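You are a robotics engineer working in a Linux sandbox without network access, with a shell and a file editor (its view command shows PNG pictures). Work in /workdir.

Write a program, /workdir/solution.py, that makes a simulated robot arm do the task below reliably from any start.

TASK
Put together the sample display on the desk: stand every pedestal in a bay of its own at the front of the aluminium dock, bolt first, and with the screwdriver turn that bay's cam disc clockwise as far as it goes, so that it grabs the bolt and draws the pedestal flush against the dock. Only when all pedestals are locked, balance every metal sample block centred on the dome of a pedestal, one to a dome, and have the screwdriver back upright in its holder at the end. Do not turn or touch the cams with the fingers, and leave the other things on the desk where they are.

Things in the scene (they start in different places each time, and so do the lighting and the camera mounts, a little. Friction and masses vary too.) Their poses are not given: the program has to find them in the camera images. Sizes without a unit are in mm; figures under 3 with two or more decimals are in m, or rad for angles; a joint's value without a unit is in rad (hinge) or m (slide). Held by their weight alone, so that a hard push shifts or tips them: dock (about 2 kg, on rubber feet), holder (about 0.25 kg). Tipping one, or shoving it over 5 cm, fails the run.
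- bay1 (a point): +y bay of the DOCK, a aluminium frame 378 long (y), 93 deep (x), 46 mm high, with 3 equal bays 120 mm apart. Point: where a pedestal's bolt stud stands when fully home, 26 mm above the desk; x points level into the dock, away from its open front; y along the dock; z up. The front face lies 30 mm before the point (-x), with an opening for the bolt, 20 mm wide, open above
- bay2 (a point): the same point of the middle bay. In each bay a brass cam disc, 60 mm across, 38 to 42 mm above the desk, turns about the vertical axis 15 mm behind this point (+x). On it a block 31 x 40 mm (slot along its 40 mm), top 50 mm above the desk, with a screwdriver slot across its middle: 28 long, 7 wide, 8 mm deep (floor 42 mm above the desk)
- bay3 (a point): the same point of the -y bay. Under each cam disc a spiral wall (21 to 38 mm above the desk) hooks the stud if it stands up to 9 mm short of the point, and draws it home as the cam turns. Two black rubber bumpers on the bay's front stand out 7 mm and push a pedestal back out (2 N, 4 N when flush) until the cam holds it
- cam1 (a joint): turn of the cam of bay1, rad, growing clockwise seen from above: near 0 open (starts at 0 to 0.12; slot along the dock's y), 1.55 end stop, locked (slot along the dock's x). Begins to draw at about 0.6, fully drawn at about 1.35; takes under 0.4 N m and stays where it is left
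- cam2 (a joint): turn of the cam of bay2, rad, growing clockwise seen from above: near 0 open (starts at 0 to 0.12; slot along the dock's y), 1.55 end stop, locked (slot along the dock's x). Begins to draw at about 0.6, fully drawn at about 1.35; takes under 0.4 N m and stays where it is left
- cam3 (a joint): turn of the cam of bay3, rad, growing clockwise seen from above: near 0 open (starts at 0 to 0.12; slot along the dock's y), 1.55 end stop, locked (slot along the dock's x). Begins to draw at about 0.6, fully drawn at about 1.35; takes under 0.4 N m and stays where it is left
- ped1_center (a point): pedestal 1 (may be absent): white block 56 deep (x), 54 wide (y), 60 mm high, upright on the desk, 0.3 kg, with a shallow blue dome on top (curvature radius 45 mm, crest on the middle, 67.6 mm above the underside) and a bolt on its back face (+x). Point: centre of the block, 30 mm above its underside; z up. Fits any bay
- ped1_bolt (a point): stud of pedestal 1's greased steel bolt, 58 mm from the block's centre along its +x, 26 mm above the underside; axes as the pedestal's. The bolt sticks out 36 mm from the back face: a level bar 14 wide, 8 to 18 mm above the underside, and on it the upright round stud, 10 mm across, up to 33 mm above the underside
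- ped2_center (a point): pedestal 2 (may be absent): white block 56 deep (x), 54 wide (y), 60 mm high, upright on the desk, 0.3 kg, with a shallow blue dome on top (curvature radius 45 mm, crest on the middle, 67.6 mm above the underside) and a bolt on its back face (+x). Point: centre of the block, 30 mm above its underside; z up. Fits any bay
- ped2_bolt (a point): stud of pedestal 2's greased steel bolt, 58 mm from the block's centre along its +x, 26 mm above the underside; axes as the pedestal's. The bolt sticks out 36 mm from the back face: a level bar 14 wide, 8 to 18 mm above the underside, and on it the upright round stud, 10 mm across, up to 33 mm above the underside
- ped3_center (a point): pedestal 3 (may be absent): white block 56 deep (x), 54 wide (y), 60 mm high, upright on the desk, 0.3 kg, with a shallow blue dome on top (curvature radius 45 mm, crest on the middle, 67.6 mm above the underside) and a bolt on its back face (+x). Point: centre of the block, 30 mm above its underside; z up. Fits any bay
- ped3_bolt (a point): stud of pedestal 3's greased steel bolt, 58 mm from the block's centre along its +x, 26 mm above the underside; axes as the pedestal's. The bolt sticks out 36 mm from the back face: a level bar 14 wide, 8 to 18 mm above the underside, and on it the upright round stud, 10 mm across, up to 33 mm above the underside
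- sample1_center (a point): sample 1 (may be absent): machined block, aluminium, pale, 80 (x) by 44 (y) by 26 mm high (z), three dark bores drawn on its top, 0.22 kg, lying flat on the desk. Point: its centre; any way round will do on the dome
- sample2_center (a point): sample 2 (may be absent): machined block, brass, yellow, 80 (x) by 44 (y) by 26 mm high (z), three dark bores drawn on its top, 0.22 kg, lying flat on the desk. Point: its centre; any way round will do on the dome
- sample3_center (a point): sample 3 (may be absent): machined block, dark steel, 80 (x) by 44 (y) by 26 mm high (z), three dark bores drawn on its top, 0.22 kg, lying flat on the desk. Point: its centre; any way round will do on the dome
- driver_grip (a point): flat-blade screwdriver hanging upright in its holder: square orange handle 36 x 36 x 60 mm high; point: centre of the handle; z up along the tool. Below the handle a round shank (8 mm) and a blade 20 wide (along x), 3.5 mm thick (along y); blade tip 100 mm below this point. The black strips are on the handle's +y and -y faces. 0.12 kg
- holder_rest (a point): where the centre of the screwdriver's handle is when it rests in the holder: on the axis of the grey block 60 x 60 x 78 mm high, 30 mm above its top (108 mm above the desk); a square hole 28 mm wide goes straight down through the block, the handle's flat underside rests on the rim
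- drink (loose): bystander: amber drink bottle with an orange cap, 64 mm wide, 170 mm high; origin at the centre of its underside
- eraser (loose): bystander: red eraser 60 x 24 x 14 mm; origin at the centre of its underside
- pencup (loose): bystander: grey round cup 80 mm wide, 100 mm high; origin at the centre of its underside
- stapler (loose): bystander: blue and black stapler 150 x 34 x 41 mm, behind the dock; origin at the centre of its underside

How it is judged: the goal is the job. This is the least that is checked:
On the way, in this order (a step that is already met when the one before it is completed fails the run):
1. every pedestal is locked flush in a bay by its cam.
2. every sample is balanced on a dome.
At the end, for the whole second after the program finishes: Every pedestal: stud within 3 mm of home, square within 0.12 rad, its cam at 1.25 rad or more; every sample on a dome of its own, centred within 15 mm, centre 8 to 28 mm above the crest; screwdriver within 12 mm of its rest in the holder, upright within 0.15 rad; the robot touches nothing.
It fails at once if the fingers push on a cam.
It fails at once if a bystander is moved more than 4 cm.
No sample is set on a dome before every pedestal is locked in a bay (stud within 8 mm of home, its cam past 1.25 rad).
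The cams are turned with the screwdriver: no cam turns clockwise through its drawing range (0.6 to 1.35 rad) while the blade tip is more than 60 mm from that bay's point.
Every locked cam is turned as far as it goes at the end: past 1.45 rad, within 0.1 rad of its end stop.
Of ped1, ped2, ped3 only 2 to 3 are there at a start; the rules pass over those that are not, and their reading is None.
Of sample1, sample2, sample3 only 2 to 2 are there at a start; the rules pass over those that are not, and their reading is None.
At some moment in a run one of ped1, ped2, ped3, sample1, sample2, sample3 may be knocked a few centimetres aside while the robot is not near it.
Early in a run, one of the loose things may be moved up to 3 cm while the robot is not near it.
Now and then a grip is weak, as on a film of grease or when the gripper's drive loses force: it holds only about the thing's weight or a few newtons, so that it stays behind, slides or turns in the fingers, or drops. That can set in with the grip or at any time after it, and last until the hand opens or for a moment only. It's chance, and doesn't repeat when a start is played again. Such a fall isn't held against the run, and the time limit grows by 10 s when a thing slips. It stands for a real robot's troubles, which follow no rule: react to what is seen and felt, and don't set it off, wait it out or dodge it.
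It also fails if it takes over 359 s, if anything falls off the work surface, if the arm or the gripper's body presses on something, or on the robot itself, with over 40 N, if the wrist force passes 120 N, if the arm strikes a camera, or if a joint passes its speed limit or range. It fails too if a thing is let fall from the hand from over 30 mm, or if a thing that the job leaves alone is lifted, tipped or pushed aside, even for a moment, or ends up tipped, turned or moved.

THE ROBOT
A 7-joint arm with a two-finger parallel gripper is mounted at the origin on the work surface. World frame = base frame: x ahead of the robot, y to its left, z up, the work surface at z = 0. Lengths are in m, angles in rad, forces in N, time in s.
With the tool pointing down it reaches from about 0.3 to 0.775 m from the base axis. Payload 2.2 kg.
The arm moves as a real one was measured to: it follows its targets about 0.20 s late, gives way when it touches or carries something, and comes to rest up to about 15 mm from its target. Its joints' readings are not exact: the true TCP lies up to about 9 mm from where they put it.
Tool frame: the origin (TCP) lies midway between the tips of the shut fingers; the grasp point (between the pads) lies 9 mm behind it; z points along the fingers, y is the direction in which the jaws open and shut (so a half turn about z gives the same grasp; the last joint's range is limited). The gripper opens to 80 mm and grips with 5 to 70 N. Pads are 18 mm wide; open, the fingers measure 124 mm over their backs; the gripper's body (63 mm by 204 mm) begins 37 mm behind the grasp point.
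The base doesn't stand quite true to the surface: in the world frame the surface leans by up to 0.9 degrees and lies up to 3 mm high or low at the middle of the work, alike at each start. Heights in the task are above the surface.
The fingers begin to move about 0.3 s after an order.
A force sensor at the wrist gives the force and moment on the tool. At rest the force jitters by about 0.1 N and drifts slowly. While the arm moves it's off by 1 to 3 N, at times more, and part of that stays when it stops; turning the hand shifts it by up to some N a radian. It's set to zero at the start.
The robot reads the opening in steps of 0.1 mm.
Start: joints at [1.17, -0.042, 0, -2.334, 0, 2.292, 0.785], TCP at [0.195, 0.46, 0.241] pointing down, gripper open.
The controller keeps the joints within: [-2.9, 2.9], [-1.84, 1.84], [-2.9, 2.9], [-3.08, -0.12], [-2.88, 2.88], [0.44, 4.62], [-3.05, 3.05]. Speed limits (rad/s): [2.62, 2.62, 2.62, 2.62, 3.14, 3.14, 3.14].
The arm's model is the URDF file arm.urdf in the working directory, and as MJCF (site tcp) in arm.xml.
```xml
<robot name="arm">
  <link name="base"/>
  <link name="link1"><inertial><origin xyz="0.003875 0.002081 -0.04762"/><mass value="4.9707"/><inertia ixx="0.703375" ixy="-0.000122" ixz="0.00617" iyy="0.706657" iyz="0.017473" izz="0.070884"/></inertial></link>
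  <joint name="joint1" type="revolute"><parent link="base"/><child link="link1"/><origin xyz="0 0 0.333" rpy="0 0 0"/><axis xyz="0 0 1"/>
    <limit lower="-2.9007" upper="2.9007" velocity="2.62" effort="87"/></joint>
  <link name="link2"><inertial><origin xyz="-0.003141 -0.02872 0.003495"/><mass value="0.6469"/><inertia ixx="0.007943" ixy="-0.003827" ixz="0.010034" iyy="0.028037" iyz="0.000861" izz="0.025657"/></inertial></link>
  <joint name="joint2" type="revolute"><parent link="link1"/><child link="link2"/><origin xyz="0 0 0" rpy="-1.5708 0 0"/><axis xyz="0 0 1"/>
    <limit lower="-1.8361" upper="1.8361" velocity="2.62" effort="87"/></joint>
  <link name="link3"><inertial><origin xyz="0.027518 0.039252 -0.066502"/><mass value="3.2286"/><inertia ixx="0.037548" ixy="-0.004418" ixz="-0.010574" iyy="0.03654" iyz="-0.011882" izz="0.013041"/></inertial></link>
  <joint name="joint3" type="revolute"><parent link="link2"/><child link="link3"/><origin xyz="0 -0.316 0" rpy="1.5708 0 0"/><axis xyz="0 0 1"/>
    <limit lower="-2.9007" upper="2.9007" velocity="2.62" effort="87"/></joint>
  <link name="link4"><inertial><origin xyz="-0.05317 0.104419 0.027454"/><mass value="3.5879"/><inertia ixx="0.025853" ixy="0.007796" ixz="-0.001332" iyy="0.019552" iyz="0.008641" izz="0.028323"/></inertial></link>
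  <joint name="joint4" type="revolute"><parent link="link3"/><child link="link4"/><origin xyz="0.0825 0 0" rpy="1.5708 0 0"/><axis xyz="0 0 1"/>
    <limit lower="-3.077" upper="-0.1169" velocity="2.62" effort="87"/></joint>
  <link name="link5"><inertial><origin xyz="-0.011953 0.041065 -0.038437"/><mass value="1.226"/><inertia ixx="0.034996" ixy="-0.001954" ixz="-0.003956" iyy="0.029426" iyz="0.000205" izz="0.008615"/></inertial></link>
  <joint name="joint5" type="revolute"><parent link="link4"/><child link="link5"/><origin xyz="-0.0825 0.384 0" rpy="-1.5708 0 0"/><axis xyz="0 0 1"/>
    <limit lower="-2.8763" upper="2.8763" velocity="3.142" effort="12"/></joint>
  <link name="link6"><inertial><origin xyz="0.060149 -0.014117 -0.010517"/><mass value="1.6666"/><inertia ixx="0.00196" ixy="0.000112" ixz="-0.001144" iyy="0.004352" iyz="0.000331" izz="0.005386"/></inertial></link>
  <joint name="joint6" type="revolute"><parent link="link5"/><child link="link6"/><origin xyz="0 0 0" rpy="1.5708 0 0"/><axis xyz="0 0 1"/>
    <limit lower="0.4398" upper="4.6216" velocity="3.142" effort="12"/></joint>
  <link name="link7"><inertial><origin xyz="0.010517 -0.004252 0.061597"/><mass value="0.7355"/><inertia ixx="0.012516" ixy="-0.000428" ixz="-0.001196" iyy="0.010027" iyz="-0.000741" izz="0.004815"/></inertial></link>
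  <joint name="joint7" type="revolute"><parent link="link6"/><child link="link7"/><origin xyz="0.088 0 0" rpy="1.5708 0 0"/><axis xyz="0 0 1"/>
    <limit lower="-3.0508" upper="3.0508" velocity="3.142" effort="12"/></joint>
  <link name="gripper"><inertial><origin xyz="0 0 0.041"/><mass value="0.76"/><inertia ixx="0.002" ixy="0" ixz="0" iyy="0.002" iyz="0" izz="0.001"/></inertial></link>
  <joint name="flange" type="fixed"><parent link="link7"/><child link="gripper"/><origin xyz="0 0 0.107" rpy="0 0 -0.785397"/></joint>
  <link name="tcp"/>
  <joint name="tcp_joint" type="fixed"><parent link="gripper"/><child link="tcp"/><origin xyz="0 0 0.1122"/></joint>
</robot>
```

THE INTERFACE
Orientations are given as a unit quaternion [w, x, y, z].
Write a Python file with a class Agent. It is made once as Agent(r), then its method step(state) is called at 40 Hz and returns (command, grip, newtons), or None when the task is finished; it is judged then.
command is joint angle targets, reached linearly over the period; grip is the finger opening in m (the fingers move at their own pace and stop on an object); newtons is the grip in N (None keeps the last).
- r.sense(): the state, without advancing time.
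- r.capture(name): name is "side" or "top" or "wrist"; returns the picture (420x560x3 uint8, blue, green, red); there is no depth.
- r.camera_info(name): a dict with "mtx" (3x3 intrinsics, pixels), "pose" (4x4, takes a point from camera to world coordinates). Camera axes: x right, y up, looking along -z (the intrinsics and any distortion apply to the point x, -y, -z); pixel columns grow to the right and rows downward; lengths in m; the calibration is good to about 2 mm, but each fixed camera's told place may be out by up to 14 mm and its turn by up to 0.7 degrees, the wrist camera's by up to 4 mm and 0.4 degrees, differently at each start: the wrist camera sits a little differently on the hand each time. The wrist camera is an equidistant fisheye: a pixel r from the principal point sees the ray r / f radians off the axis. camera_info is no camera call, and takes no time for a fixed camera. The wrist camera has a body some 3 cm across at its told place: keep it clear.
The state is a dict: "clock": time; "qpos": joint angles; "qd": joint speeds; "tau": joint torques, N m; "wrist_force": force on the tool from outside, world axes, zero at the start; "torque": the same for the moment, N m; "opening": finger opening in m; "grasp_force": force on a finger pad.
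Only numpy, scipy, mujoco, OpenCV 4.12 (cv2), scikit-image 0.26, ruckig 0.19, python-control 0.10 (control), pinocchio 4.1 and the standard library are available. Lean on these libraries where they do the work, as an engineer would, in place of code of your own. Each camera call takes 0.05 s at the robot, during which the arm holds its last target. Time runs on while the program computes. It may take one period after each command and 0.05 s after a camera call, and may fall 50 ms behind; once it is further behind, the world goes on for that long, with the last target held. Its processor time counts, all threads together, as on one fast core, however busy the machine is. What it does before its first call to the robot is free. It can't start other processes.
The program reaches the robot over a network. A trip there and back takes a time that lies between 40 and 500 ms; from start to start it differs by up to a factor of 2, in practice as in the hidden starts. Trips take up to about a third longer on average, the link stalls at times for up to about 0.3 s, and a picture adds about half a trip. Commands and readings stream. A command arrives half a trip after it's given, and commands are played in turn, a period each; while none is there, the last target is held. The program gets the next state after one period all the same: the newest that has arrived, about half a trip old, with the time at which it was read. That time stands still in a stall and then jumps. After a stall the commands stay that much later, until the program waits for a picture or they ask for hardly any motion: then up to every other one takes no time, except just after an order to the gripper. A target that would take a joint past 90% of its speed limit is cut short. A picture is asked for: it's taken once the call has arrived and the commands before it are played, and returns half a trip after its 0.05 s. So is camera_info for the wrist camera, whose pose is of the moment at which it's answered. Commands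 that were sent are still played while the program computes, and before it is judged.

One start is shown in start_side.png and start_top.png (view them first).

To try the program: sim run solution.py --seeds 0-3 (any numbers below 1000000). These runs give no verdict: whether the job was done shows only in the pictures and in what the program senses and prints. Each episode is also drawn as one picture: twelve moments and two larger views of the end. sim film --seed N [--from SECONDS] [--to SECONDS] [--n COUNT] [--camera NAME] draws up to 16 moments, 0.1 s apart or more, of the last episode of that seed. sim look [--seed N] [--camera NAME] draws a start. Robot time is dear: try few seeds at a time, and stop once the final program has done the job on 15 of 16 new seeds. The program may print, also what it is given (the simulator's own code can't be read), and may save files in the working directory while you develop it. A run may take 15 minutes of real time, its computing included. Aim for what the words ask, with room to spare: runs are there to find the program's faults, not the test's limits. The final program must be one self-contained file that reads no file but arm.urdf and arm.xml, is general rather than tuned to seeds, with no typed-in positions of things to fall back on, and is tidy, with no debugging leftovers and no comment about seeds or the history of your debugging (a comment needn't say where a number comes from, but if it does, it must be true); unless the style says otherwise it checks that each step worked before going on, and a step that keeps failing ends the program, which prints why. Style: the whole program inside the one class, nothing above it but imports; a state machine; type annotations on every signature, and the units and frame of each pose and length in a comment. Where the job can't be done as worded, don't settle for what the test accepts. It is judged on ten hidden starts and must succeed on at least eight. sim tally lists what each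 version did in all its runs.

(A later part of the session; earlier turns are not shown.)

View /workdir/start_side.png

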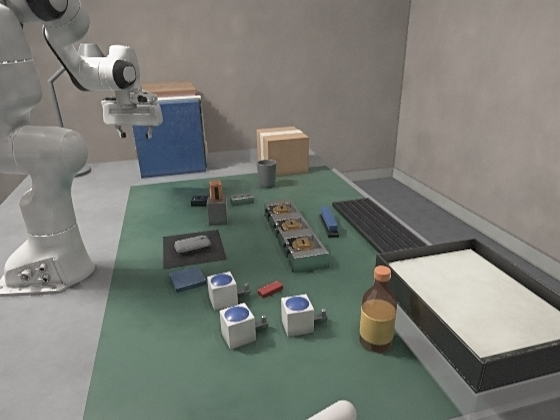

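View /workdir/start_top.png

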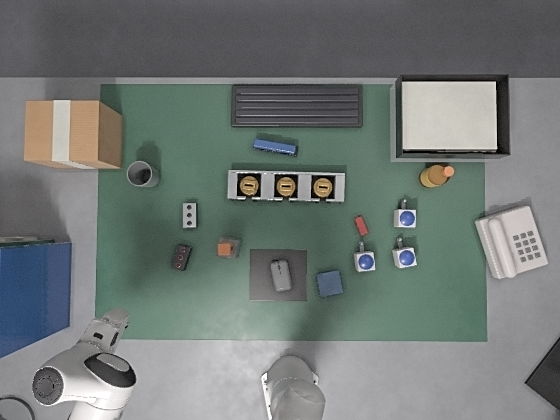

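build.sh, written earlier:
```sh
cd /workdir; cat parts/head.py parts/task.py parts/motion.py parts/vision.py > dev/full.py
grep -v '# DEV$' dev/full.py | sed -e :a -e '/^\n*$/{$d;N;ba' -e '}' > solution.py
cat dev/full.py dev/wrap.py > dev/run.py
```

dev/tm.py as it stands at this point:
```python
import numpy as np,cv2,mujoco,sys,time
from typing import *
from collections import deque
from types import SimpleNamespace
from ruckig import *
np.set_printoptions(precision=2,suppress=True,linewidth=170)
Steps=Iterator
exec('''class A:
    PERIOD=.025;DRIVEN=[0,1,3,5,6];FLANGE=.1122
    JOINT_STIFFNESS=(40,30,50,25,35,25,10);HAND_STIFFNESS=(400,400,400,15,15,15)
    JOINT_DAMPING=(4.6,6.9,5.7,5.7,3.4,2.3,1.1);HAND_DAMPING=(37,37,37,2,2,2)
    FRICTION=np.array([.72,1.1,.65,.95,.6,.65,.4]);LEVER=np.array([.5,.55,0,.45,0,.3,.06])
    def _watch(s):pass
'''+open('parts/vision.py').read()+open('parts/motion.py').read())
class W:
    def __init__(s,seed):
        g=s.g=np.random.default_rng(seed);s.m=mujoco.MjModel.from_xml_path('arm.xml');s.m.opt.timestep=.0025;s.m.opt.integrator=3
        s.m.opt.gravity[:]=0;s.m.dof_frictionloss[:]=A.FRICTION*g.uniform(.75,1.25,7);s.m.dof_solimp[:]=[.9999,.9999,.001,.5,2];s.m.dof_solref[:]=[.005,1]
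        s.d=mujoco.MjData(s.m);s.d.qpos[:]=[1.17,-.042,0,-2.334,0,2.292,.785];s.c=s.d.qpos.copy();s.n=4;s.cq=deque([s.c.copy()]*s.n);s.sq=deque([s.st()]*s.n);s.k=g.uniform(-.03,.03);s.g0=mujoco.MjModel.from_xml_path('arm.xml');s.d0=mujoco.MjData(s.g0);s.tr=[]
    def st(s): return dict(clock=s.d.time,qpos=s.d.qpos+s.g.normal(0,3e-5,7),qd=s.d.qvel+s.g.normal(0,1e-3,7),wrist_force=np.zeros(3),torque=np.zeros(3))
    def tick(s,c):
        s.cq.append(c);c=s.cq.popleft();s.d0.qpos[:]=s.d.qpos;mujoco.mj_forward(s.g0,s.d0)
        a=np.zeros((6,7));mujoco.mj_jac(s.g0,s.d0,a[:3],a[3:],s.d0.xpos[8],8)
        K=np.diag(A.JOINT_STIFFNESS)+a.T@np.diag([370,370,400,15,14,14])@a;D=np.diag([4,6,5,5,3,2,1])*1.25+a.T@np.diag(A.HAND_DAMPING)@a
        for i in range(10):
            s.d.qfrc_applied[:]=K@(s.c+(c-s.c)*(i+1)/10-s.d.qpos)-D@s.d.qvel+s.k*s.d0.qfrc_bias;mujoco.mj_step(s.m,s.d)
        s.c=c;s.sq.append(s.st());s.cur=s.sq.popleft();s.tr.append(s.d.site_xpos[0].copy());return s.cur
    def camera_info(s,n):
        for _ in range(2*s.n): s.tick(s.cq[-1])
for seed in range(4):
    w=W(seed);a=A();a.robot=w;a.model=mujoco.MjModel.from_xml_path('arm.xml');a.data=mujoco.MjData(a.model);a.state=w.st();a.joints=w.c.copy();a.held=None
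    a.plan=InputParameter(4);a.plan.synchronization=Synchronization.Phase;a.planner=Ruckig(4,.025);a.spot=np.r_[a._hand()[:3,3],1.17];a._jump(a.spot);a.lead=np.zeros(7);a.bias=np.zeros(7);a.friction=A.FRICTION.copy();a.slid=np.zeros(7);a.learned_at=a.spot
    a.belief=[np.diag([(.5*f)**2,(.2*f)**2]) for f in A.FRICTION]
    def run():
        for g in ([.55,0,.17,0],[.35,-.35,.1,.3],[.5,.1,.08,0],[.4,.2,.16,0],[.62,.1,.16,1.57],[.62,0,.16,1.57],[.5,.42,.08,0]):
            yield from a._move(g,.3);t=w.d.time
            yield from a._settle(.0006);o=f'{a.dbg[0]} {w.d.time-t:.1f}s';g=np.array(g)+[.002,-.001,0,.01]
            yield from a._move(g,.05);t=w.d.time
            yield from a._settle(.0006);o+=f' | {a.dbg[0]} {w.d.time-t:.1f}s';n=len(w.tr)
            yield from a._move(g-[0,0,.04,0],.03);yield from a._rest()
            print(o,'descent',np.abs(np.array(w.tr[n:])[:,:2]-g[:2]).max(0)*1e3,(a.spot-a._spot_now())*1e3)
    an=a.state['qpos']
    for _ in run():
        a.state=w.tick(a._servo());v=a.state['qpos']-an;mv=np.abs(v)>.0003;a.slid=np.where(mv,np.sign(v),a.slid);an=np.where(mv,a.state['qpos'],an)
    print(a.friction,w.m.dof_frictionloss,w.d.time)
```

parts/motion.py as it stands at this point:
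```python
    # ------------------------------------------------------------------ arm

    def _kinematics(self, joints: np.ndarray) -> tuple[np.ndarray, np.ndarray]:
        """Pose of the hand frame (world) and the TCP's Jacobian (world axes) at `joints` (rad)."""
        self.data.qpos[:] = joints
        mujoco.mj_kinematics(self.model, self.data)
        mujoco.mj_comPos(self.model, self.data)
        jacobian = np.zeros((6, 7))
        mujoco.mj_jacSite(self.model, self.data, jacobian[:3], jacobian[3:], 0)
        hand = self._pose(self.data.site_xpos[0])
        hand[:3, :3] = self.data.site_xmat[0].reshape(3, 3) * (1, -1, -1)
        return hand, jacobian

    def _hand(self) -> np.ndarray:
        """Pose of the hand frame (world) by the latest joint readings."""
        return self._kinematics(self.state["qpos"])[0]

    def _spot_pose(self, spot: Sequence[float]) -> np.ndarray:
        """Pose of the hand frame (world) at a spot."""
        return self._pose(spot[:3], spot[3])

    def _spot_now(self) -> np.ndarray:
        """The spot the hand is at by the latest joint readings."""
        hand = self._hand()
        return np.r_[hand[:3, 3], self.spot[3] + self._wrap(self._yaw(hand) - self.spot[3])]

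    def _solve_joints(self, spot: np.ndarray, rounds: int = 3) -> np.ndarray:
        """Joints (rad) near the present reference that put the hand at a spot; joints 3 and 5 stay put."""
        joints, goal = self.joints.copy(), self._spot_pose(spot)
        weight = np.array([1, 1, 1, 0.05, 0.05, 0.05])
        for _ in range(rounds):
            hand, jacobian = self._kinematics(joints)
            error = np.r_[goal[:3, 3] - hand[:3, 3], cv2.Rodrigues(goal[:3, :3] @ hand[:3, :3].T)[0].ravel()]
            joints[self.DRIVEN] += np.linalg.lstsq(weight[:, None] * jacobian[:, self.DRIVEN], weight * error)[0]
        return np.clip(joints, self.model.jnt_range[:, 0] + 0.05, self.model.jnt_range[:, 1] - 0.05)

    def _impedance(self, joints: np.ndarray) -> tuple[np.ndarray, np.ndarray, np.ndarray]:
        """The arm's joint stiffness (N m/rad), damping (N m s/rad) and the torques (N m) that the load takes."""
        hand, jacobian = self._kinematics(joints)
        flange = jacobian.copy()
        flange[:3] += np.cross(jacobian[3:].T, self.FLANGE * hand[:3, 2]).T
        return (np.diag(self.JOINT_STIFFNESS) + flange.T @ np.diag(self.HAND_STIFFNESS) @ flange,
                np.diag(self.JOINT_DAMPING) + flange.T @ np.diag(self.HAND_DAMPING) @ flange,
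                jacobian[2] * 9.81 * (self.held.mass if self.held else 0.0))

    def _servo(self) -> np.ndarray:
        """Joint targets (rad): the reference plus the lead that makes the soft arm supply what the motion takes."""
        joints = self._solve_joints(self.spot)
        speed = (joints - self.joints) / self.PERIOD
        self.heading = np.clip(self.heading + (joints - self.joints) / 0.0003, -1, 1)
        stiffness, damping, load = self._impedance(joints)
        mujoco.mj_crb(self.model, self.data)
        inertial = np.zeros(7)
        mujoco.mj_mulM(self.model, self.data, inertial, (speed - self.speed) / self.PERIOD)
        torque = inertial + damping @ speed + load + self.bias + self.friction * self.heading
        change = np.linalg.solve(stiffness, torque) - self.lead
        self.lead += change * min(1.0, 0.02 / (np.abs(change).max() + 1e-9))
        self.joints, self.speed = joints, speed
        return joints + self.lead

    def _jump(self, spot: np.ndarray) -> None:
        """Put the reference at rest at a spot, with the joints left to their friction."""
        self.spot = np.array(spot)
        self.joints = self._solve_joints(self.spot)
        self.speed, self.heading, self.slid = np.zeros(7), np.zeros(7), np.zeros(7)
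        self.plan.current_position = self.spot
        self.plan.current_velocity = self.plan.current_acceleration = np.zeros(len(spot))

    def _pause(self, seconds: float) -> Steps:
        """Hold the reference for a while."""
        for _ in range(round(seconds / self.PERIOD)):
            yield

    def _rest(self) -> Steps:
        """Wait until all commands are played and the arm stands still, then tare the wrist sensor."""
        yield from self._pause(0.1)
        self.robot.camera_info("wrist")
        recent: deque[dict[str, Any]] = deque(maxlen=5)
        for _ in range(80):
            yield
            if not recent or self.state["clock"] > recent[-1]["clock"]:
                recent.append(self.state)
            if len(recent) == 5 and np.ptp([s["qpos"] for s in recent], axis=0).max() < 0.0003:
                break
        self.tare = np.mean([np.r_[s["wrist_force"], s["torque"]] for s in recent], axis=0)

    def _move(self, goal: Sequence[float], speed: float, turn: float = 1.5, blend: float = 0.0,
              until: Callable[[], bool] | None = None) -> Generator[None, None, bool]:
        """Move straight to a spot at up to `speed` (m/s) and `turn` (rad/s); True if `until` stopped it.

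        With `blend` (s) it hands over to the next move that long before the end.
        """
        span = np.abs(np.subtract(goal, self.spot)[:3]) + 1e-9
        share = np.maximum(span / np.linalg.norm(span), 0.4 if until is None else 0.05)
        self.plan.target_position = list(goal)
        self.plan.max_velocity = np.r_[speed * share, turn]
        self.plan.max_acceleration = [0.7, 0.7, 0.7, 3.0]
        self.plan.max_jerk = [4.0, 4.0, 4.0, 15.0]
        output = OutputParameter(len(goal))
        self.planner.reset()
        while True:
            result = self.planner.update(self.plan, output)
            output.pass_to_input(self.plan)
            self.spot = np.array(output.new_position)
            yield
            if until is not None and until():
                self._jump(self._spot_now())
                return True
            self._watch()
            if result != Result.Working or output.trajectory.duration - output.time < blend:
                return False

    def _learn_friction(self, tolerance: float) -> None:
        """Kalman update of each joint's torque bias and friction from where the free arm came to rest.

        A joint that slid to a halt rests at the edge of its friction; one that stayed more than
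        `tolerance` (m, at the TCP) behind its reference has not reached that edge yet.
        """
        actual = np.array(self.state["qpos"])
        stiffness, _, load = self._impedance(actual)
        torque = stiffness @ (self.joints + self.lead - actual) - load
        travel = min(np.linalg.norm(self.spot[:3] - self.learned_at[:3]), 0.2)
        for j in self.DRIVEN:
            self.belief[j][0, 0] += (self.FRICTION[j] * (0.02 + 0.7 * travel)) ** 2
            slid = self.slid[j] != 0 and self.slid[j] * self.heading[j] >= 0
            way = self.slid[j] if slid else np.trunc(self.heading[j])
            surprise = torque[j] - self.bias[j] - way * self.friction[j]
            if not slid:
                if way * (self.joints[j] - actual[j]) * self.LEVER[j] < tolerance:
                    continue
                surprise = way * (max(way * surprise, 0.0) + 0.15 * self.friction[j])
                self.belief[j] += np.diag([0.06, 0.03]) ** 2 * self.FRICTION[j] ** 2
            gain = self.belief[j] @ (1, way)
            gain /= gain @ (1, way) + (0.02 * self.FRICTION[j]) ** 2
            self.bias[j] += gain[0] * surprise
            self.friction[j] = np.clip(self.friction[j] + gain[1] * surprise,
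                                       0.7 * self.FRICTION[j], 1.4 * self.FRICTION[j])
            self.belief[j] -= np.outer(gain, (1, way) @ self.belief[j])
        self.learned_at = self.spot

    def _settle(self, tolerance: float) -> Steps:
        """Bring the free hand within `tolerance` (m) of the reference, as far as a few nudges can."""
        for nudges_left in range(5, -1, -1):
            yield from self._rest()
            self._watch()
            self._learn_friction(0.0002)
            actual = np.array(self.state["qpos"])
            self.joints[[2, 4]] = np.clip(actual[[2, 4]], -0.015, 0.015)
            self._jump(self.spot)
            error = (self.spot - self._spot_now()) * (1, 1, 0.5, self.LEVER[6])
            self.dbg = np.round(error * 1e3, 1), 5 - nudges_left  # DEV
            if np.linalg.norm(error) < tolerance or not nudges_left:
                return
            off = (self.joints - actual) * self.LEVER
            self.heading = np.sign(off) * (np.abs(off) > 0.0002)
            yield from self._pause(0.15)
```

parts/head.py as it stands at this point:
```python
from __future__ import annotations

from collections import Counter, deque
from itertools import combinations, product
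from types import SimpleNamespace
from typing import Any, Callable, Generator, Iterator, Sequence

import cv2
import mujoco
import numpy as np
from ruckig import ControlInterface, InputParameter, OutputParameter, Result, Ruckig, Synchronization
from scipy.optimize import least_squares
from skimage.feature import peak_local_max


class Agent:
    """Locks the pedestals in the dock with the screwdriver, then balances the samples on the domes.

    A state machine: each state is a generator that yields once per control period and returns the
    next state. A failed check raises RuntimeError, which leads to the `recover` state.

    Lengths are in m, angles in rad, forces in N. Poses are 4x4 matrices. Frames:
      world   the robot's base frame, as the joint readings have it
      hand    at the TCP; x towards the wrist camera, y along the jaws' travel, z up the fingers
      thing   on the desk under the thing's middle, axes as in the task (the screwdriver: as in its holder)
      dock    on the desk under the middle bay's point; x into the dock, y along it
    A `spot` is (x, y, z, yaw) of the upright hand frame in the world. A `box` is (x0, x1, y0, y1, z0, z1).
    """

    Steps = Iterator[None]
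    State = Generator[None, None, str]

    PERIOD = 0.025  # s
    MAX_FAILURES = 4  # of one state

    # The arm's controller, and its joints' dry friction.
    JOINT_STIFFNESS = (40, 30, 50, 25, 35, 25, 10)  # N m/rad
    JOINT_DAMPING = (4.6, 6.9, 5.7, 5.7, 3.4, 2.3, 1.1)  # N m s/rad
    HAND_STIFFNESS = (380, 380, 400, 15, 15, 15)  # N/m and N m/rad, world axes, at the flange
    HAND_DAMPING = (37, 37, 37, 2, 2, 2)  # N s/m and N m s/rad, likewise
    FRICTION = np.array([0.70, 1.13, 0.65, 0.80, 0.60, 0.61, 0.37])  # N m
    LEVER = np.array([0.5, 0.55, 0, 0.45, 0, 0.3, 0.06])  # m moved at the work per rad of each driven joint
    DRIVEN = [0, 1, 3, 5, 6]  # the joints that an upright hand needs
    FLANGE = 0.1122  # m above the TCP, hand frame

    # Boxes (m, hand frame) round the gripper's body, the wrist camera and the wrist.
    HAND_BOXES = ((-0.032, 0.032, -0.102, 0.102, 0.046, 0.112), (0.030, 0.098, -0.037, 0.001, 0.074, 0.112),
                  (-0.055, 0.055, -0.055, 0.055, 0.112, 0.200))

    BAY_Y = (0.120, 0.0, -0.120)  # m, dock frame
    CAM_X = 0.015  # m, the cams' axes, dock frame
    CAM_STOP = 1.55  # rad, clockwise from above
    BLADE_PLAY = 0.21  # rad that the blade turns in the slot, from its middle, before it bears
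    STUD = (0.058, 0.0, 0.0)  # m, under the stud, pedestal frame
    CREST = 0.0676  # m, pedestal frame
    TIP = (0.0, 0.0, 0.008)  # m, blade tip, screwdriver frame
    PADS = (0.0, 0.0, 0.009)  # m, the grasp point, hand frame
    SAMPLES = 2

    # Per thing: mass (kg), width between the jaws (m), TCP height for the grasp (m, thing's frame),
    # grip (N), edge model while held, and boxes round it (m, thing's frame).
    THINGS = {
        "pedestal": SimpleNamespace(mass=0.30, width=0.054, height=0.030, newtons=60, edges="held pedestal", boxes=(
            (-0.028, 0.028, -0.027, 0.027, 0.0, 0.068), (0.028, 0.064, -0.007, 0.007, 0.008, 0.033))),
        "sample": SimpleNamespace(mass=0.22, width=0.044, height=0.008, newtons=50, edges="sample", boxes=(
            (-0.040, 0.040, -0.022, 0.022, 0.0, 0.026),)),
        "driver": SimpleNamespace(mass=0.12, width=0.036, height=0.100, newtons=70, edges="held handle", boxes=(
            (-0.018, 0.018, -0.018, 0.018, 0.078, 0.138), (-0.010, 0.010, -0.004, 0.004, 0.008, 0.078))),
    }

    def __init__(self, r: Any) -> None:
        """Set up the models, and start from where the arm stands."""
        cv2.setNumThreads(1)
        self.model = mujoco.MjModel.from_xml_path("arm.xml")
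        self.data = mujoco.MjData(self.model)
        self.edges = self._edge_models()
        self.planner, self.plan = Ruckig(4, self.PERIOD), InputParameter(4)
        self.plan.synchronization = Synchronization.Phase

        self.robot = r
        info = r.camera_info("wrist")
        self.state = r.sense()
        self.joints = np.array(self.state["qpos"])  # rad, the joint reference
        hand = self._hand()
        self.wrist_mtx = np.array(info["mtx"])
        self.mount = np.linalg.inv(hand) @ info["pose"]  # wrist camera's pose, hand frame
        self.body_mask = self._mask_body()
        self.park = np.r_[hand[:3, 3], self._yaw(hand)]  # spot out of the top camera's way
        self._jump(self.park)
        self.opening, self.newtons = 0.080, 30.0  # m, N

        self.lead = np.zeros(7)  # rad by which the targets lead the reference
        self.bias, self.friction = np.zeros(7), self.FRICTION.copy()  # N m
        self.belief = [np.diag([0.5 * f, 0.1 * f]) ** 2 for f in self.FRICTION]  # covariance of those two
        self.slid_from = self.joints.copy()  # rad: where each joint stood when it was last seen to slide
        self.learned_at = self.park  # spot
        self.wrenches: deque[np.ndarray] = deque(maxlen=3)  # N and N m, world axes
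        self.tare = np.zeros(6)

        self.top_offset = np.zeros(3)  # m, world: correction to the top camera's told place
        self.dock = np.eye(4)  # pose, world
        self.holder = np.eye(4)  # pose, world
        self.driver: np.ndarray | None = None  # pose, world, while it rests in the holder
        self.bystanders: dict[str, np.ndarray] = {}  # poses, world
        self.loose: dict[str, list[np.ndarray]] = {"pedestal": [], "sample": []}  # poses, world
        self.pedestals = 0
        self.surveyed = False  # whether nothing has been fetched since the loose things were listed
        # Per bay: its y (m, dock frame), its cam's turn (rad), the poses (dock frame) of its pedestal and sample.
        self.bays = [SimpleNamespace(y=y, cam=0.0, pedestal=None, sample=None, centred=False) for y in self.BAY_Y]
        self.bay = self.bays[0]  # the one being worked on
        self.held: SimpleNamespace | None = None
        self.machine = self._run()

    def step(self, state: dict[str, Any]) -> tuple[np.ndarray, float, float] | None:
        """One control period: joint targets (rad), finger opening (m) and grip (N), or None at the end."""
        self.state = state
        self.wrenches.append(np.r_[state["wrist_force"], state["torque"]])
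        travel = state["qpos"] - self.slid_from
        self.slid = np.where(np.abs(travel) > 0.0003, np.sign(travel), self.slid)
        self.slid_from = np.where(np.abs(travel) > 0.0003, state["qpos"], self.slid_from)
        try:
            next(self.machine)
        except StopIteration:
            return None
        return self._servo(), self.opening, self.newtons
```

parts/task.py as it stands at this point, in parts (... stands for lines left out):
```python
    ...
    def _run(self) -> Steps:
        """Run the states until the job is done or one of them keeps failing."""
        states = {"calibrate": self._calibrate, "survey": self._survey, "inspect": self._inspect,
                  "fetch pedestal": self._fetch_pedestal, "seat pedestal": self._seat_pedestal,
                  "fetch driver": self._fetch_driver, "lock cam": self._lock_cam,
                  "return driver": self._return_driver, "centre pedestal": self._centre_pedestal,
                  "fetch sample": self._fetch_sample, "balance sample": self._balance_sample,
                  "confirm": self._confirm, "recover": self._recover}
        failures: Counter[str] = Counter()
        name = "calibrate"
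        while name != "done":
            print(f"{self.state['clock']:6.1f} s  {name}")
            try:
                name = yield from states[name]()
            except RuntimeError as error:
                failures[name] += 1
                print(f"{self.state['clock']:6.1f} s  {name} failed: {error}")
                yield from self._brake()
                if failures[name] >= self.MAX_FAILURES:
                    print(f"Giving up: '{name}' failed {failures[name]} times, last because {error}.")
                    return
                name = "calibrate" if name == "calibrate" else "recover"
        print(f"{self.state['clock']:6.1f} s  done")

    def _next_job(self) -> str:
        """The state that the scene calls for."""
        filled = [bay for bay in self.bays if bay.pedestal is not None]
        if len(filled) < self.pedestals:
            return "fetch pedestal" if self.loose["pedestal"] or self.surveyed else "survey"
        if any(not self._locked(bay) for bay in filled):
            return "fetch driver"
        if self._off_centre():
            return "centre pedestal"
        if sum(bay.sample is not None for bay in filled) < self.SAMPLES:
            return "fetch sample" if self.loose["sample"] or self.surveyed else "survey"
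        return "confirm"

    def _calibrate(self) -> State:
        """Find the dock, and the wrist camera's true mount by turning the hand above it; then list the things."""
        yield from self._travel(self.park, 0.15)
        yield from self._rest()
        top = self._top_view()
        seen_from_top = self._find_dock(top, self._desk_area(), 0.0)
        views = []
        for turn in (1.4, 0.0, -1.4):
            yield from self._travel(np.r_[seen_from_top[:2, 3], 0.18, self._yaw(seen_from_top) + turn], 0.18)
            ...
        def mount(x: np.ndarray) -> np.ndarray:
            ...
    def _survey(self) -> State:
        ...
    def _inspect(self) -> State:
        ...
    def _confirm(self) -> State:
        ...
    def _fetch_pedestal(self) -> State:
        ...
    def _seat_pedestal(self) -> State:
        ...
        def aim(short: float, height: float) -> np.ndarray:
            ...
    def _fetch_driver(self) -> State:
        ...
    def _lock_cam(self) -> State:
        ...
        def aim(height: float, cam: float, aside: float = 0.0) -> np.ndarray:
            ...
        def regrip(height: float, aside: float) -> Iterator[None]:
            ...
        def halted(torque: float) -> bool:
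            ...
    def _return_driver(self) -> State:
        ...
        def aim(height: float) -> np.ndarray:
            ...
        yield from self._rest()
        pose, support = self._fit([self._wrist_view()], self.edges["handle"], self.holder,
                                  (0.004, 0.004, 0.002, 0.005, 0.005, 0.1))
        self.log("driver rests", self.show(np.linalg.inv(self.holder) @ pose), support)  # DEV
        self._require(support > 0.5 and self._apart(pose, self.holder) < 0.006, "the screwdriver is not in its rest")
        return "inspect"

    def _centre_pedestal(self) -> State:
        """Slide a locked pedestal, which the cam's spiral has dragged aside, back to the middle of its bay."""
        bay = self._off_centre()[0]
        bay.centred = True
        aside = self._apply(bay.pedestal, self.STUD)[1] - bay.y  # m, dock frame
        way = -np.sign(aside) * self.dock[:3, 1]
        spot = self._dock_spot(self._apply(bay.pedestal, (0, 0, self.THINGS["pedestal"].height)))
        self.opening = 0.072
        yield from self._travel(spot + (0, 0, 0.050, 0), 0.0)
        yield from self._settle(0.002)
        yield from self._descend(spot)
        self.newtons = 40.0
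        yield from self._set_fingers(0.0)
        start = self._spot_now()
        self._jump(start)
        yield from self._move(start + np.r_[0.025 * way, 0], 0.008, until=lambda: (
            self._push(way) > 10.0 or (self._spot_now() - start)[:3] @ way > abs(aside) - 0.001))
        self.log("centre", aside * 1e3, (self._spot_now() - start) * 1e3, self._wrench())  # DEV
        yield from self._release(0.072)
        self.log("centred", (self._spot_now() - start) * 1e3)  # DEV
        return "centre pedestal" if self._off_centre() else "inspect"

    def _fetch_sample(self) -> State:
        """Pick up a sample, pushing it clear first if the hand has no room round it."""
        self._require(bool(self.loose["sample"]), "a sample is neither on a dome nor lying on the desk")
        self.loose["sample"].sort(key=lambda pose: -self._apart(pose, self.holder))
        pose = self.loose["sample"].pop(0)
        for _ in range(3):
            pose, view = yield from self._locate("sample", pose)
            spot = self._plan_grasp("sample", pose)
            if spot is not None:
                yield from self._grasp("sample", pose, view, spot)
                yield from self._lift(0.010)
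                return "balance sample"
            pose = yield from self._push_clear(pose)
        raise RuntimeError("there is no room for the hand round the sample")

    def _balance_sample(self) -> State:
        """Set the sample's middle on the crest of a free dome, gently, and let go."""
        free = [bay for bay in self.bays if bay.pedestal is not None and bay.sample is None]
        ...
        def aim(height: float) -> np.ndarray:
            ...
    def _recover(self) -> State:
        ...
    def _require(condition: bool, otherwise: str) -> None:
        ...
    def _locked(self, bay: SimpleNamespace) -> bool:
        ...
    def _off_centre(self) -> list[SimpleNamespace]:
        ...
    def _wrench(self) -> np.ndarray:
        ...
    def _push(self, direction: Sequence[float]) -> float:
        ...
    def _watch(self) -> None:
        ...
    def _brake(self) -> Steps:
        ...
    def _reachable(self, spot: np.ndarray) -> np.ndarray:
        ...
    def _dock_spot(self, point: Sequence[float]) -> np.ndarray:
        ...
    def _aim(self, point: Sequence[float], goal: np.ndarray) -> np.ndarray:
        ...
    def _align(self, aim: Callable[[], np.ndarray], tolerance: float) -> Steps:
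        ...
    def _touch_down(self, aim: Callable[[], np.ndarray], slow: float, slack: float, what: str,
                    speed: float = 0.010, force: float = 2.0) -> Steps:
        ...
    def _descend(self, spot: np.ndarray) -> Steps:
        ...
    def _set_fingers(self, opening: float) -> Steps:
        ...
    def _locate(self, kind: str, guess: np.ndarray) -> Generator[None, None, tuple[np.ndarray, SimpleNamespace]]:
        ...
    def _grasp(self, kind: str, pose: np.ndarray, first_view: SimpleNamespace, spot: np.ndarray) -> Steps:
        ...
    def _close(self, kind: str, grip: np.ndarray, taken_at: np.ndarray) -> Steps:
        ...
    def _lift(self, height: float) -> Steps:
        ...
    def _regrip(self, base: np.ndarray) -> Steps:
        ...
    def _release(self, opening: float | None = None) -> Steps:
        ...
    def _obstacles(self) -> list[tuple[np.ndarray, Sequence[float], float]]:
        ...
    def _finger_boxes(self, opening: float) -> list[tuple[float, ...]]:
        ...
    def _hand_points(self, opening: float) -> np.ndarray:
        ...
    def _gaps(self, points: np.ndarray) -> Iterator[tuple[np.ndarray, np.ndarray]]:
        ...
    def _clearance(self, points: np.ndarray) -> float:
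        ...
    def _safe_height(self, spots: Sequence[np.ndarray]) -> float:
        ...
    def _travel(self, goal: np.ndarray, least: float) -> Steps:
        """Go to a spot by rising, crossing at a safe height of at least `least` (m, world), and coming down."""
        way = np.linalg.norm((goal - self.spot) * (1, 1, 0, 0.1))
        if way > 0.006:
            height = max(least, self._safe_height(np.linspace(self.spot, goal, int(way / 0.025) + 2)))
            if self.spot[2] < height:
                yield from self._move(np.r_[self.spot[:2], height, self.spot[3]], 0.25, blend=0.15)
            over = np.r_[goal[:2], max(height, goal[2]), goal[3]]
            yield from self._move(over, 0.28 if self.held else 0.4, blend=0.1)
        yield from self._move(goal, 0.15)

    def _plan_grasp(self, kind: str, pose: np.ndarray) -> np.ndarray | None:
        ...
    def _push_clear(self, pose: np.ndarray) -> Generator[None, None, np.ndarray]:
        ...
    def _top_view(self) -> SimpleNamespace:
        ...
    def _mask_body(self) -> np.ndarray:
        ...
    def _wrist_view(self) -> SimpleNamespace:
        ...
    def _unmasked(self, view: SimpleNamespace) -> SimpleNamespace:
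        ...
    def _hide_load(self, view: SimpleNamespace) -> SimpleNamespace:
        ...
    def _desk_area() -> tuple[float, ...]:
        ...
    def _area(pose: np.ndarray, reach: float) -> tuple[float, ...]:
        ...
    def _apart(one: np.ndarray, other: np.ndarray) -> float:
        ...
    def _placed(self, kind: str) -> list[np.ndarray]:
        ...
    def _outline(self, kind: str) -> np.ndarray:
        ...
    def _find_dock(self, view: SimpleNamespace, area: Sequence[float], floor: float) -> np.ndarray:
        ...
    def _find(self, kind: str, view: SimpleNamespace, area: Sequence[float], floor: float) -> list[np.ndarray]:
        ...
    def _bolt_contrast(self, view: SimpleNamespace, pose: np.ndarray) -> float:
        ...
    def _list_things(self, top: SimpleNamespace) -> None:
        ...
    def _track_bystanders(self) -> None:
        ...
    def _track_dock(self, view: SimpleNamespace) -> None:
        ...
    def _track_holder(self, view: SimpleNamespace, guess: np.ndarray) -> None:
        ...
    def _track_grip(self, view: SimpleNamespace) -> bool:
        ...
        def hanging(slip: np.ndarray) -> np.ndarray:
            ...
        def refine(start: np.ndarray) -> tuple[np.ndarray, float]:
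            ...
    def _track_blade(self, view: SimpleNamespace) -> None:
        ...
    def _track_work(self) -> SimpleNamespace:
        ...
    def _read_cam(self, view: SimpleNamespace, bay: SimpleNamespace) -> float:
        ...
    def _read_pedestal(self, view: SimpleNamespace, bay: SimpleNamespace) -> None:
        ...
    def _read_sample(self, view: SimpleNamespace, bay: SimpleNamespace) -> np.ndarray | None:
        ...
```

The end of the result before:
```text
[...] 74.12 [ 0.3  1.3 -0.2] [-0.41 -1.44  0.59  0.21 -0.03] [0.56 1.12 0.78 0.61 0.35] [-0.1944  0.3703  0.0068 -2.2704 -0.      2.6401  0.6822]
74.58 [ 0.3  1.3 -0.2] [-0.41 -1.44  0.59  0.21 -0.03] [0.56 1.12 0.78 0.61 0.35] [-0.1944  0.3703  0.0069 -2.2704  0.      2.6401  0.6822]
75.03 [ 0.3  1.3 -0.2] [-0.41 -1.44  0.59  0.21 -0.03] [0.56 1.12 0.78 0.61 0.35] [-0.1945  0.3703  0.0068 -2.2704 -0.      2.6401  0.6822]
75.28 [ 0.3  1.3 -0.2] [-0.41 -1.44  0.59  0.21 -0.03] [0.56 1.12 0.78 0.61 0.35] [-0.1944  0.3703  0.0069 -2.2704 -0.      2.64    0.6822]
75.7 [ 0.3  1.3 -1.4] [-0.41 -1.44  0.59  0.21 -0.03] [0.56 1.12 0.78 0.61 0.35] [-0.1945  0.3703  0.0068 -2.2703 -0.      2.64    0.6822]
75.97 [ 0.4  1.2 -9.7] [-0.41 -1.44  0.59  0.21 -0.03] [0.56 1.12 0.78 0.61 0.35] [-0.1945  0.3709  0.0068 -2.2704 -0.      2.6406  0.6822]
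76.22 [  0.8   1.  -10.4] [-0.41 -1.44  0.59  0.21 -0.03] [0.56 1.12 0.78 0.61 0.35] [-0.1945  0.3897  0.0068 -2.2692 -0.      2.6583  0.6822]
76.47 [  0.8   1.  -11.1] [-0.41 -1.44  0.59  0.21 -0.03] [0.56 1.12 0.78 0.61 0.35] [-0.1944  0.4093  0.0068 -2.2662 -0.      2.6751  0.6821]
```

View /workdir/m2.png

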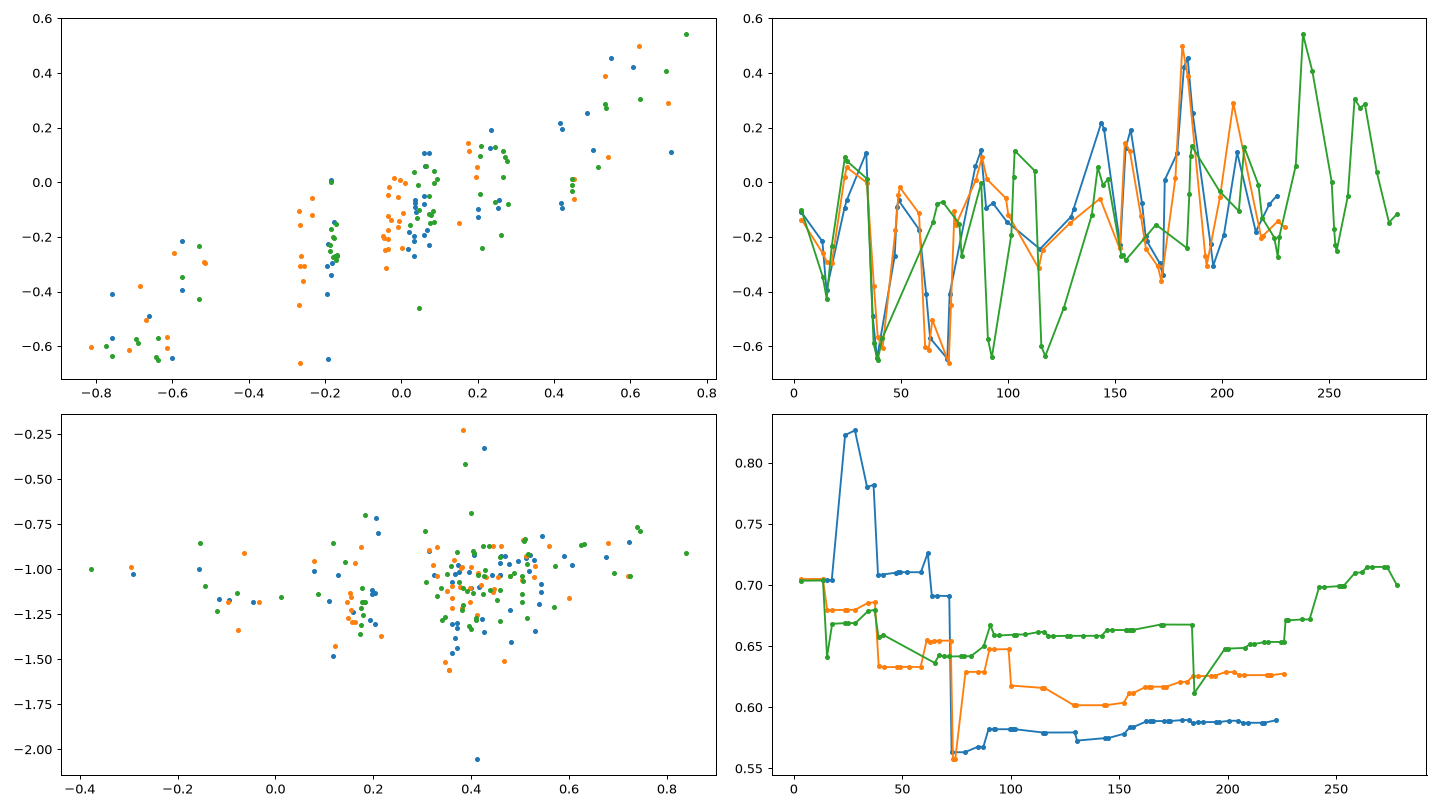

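```bash
cd /workdir; python - <<'E'
exec(open('dev/ed.py').read())
T='parts/task.py'
sub('parts/motion.py',[("np.trunc(self.heading[j])","np.round(self.heading[j])"),
('''and the torques (N m) that the load takes."""''','''and the known steady torques (N m) it must give."""'''),
('''                jacobian[2] * 9.81 * (self.held.mass if self.held else 0.0))''','''                jacobian[:3].T @ (self.shove + (0, 0, 9.81 * self.held.mass if self.held else 0.0))
                + self.LEAN * np.sin(joints[0]))'''),
("min(1.0, 0.02 /","min(1.0, 0.03 /"),
])
sub('parts/head.py',[("    LEVER =","    BIAS = np.array([-0.13, -1.1, -0.13, 0.4, 0.0, 0.2, 0.0])  # N m that its own gravity compensation leaves over\n    LEAN = np.array([0.6, 0.0, 0.6, 0.0, 0.0, 0.0, 0.0])  # N m more, times the sine of the first joint's angle\n    LEVER ="),
("self.bias, self.friction = np.zeros(7), self.FRICTION.copy()  # N m","self.shove = np.zeros(3)  # N, world axes: force that the hand adds to following the reference\n        self.bias, self.friction = self.BIAS.copy(), self.FRICTION.copy()  # N m"),
("0.5 * f, 0.1 * f","0.3 * f, 0.07 * f"),
])
swap(T,'_centre_pedestal','''
    def _centre_pedestal(self) -> State:
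        """Slide a locked pedestal, which the cam's spiral has dragged aside, back to the middle of its bay.

        A steady push would have it break free and overshoot, so it is moved in short taps.
        """
        bay = self._off_centre()[0]
        bay.centred = True
        spot = self._dock_spot(self._apply(bay.pedestal, (0, 0, self.THINGS["pedestal"].height)))
        self.opening = 0.072
        yield from self._travel(spot + (0, 0, 0.050, 0), 0.0)
        yield from self._settle(0.002)
        yield from self._descend(spot)
        self.newtons = 40.0
        yield from self._set_fingers(0.0)
        force, before = 10.0, np.inf  # N, m
        for _ in range(10):
            view = self._wrist_view()
            self._jump(self._spot_now())
            self._track_dock(view)
            aside = (np.linalg.inv(self.dock) @ view.hand)[1, 3] - bay.y  # m, dock frame
            self.log("tap", force, aside * 1e3, (np.linalg.inv(self._spot_pose(spot)) @ view.hand)[:3, 3] * 1e3)  # DEV
            if abs(aside) < 0.001:
                break
            if abs(aside - before) < 0.0005:
                force = min(force + 3.0, 22.0)
            elif aside * before < 0 and np.isfinite(before):
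                force -= 2.0
            self.shove, before = -np.sign(aside) * force * self.dock[:3, 1], aside
            yield from self._pause(0.05)
            self.shove = np.zeros(3)
            yield from self._rest()
        yield from self._release(0.072)
        return "centre pedestal" if self._off_centre() else "inspect"
''')
swap(T,'_next_job','''
    def _next_job(self) -> str:
        """The state that the scene calls for."""
        filled = [bay for bay in self.bays if bay.pedestal is not None]
        topped = [bay for bay in filled if bay.sample is not None]
        missing = (len(filled) + len(self.loose["pedestal"]) < self.pedestals
                   or len(topped) + len(self.loose["sample"]) < self.SAMPLES)
        if missing and not self.surveyed:
            return "survey"
        if len(filled) < self.pedestals:
            return "fetch pedestal"
        if any(not self._locked(bay) for bay in filled):
            return "fetch driver"
        if self._off_centre():
            return "centre pedestal"
        return "fetch sample" if len(topped) < self.SAMPLES else "confirm"
''')
sub(T,[('''        yield from self._move(goal, 0.15)
''','''        bumped = yield from self._move(goal, 0.12, until=lambda: self._push((0, 0, -1)) > 9.0)
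        self._require(not bumped, "the hand came down on something")
''')])
sub('parts/motion.py',[("np.maximum(span / np.linalg.norm(span), 0.4 if until is None else 0.05)","np.maximum(span / np.linalg.norm(span), 0.4)")])
E
sh build.sh; rm data/07*; sim run dev/run.py --seeds 8-10; grep -hE "align|tap|rescan|centre" data/*.log;  for f in data/*.log; do grep -E "ped \[|sample \[" $f | grep -v -E "locate|grasp"| tail -3; done
```

```text
seed 8: ran (87.33 s, 10.21 s of it while the program computed)
  peaks (forces smoothed over 0.04 s; joint_speed as a share of its limit): {'wrist_N': 4.14, 'joint_speed': 0.67}
  printed:
    tag 080224_439
      27.9 s  the pedestal has slipped in the fingers
      38.3 s  fetch pedestal failed: the pedestal has moved
      39.1 s  recover
      40.5 s  survey
      53.9 s  fetch pedestal failed: the pedestal has moved
      54.6 s  recover
      56.0 s  survey
      69.7 s  fetch pedestal failed: the pedestal has moved
      70.4 s  recover
      71.8 s  survey
      84.9 s  fetch pedestal failed: the pedestal has moved
    Giving up: 'fetch pedestal' failed 4 times, last because the pedestal has moved.
seed 9: ran (44.27 s, 0.1 s of it while the program computed)
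  peaks (forces smoothed over 0.04 s; joint_speed as a share of its limit): {'wrist_N': 2.3, 'joint_speed': 0.48}
  printed:
    tag 080224_435
       8.1 s  calibrate failed: the dock's three cam discs are not in sight
      19.4 s  calibrate failed: the dock's three cam discs are not in sight
      30.6 s  calibrate failed: the dock's three cam discs are not in sight
      42.1 s  calibrate failed: the dock's three cam discs are not in sight
    Giving up: 'calibrate' failed 4 times, last because the dock's three cam discs are not in sight.
seed 10: ran (206.27 s, 13.61 s of it while the program computed)
  peaks (forces smoothed over 0.04 s; joint_speed as a share of its limit): {'wrist_N': 6.51, 'joint_speed': 0.67}
  printed:
    tag 080224_437
     154.8 s  fetch sample failed: the sample has moved
     155.6 s  recover
     157.0 s  survey
     171.0 s  fetch sample failed: the sample has moved
     171.8 s  recover
     173.3 s  survey
     187.3 s  fetch sample failed: the sample has moved
     188.1 s  recover
     189.5 s  survey
     203.7 s  fetch sample failed: the sample has moved
    Giving up: 'fetch sample' failed 4 times, last because the sample has moved.
seed 8 drawn, picture: /workdir/pics/film_12_8.png
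seed 9 drawn, picture: /workdir/pics/film_12_9.png
seed 10 drawn, picture: /workdir/pics/film_12_10.png
3 run
     25.4 [v9] align (array([-0.3, -0.1,  0.1,  0.1]), 0)
     49.4 [v17] align (array([ 0.3, -0.2, -0.2,  0.1]), 1)
     74.1 [v26] align (array([ 0.2, -0.1, -0.1, -0.2]), 0)
     88.4 [v28] align (array([-0. , -0.3, -0. ,  0. ]), 0)
    102.9 [v30] align (array([0.5, 0.3, 0. , 0.1]), 0)
 111.0 s  centre pedestal
    115.9 [v33] tap 10.0 1.932 [0.071 0.296 0.117]
    116.6 [v34] tap 10.0 0.211 [ 0.181 -1.449  0.126]
 117.3 s  centre pedestal
    122.2 [v35] tap 10.0 3.024 [ 0.319 -1.082  0.116]
    123.0 [v36] tap 10.0 0.703 [ 0.058 -3.577  0.144]
    143.2 [v43] align (array([ 0.4,  0.1, -0.3,  0. ]), 0)
     24.4 [v9] align (array([0.3, 0.1, 0.1, 0. ]), 1)
    181.1 [v54] sample [ 0.3  0.9 -0.9 -1.1 -2.3  0.9] 0.903
    197.3 [v59] ped [-0.261  0.289 -0.101] -0.004 0.96
    197.3 [v59] sample [ 0.3  0.9 -0.9 -1.3 -2.4  1. ] 0.903
     49.2 [v16] ped [-8.304 -0.226 -0.003] 0.012 1.0
     64.7 [v21] ped [-8.146 -0.237  0.025] 0.011 1.0
     80.3 [v26] ped [-8.263 -0.263  0.003] 0.011 1.0
```

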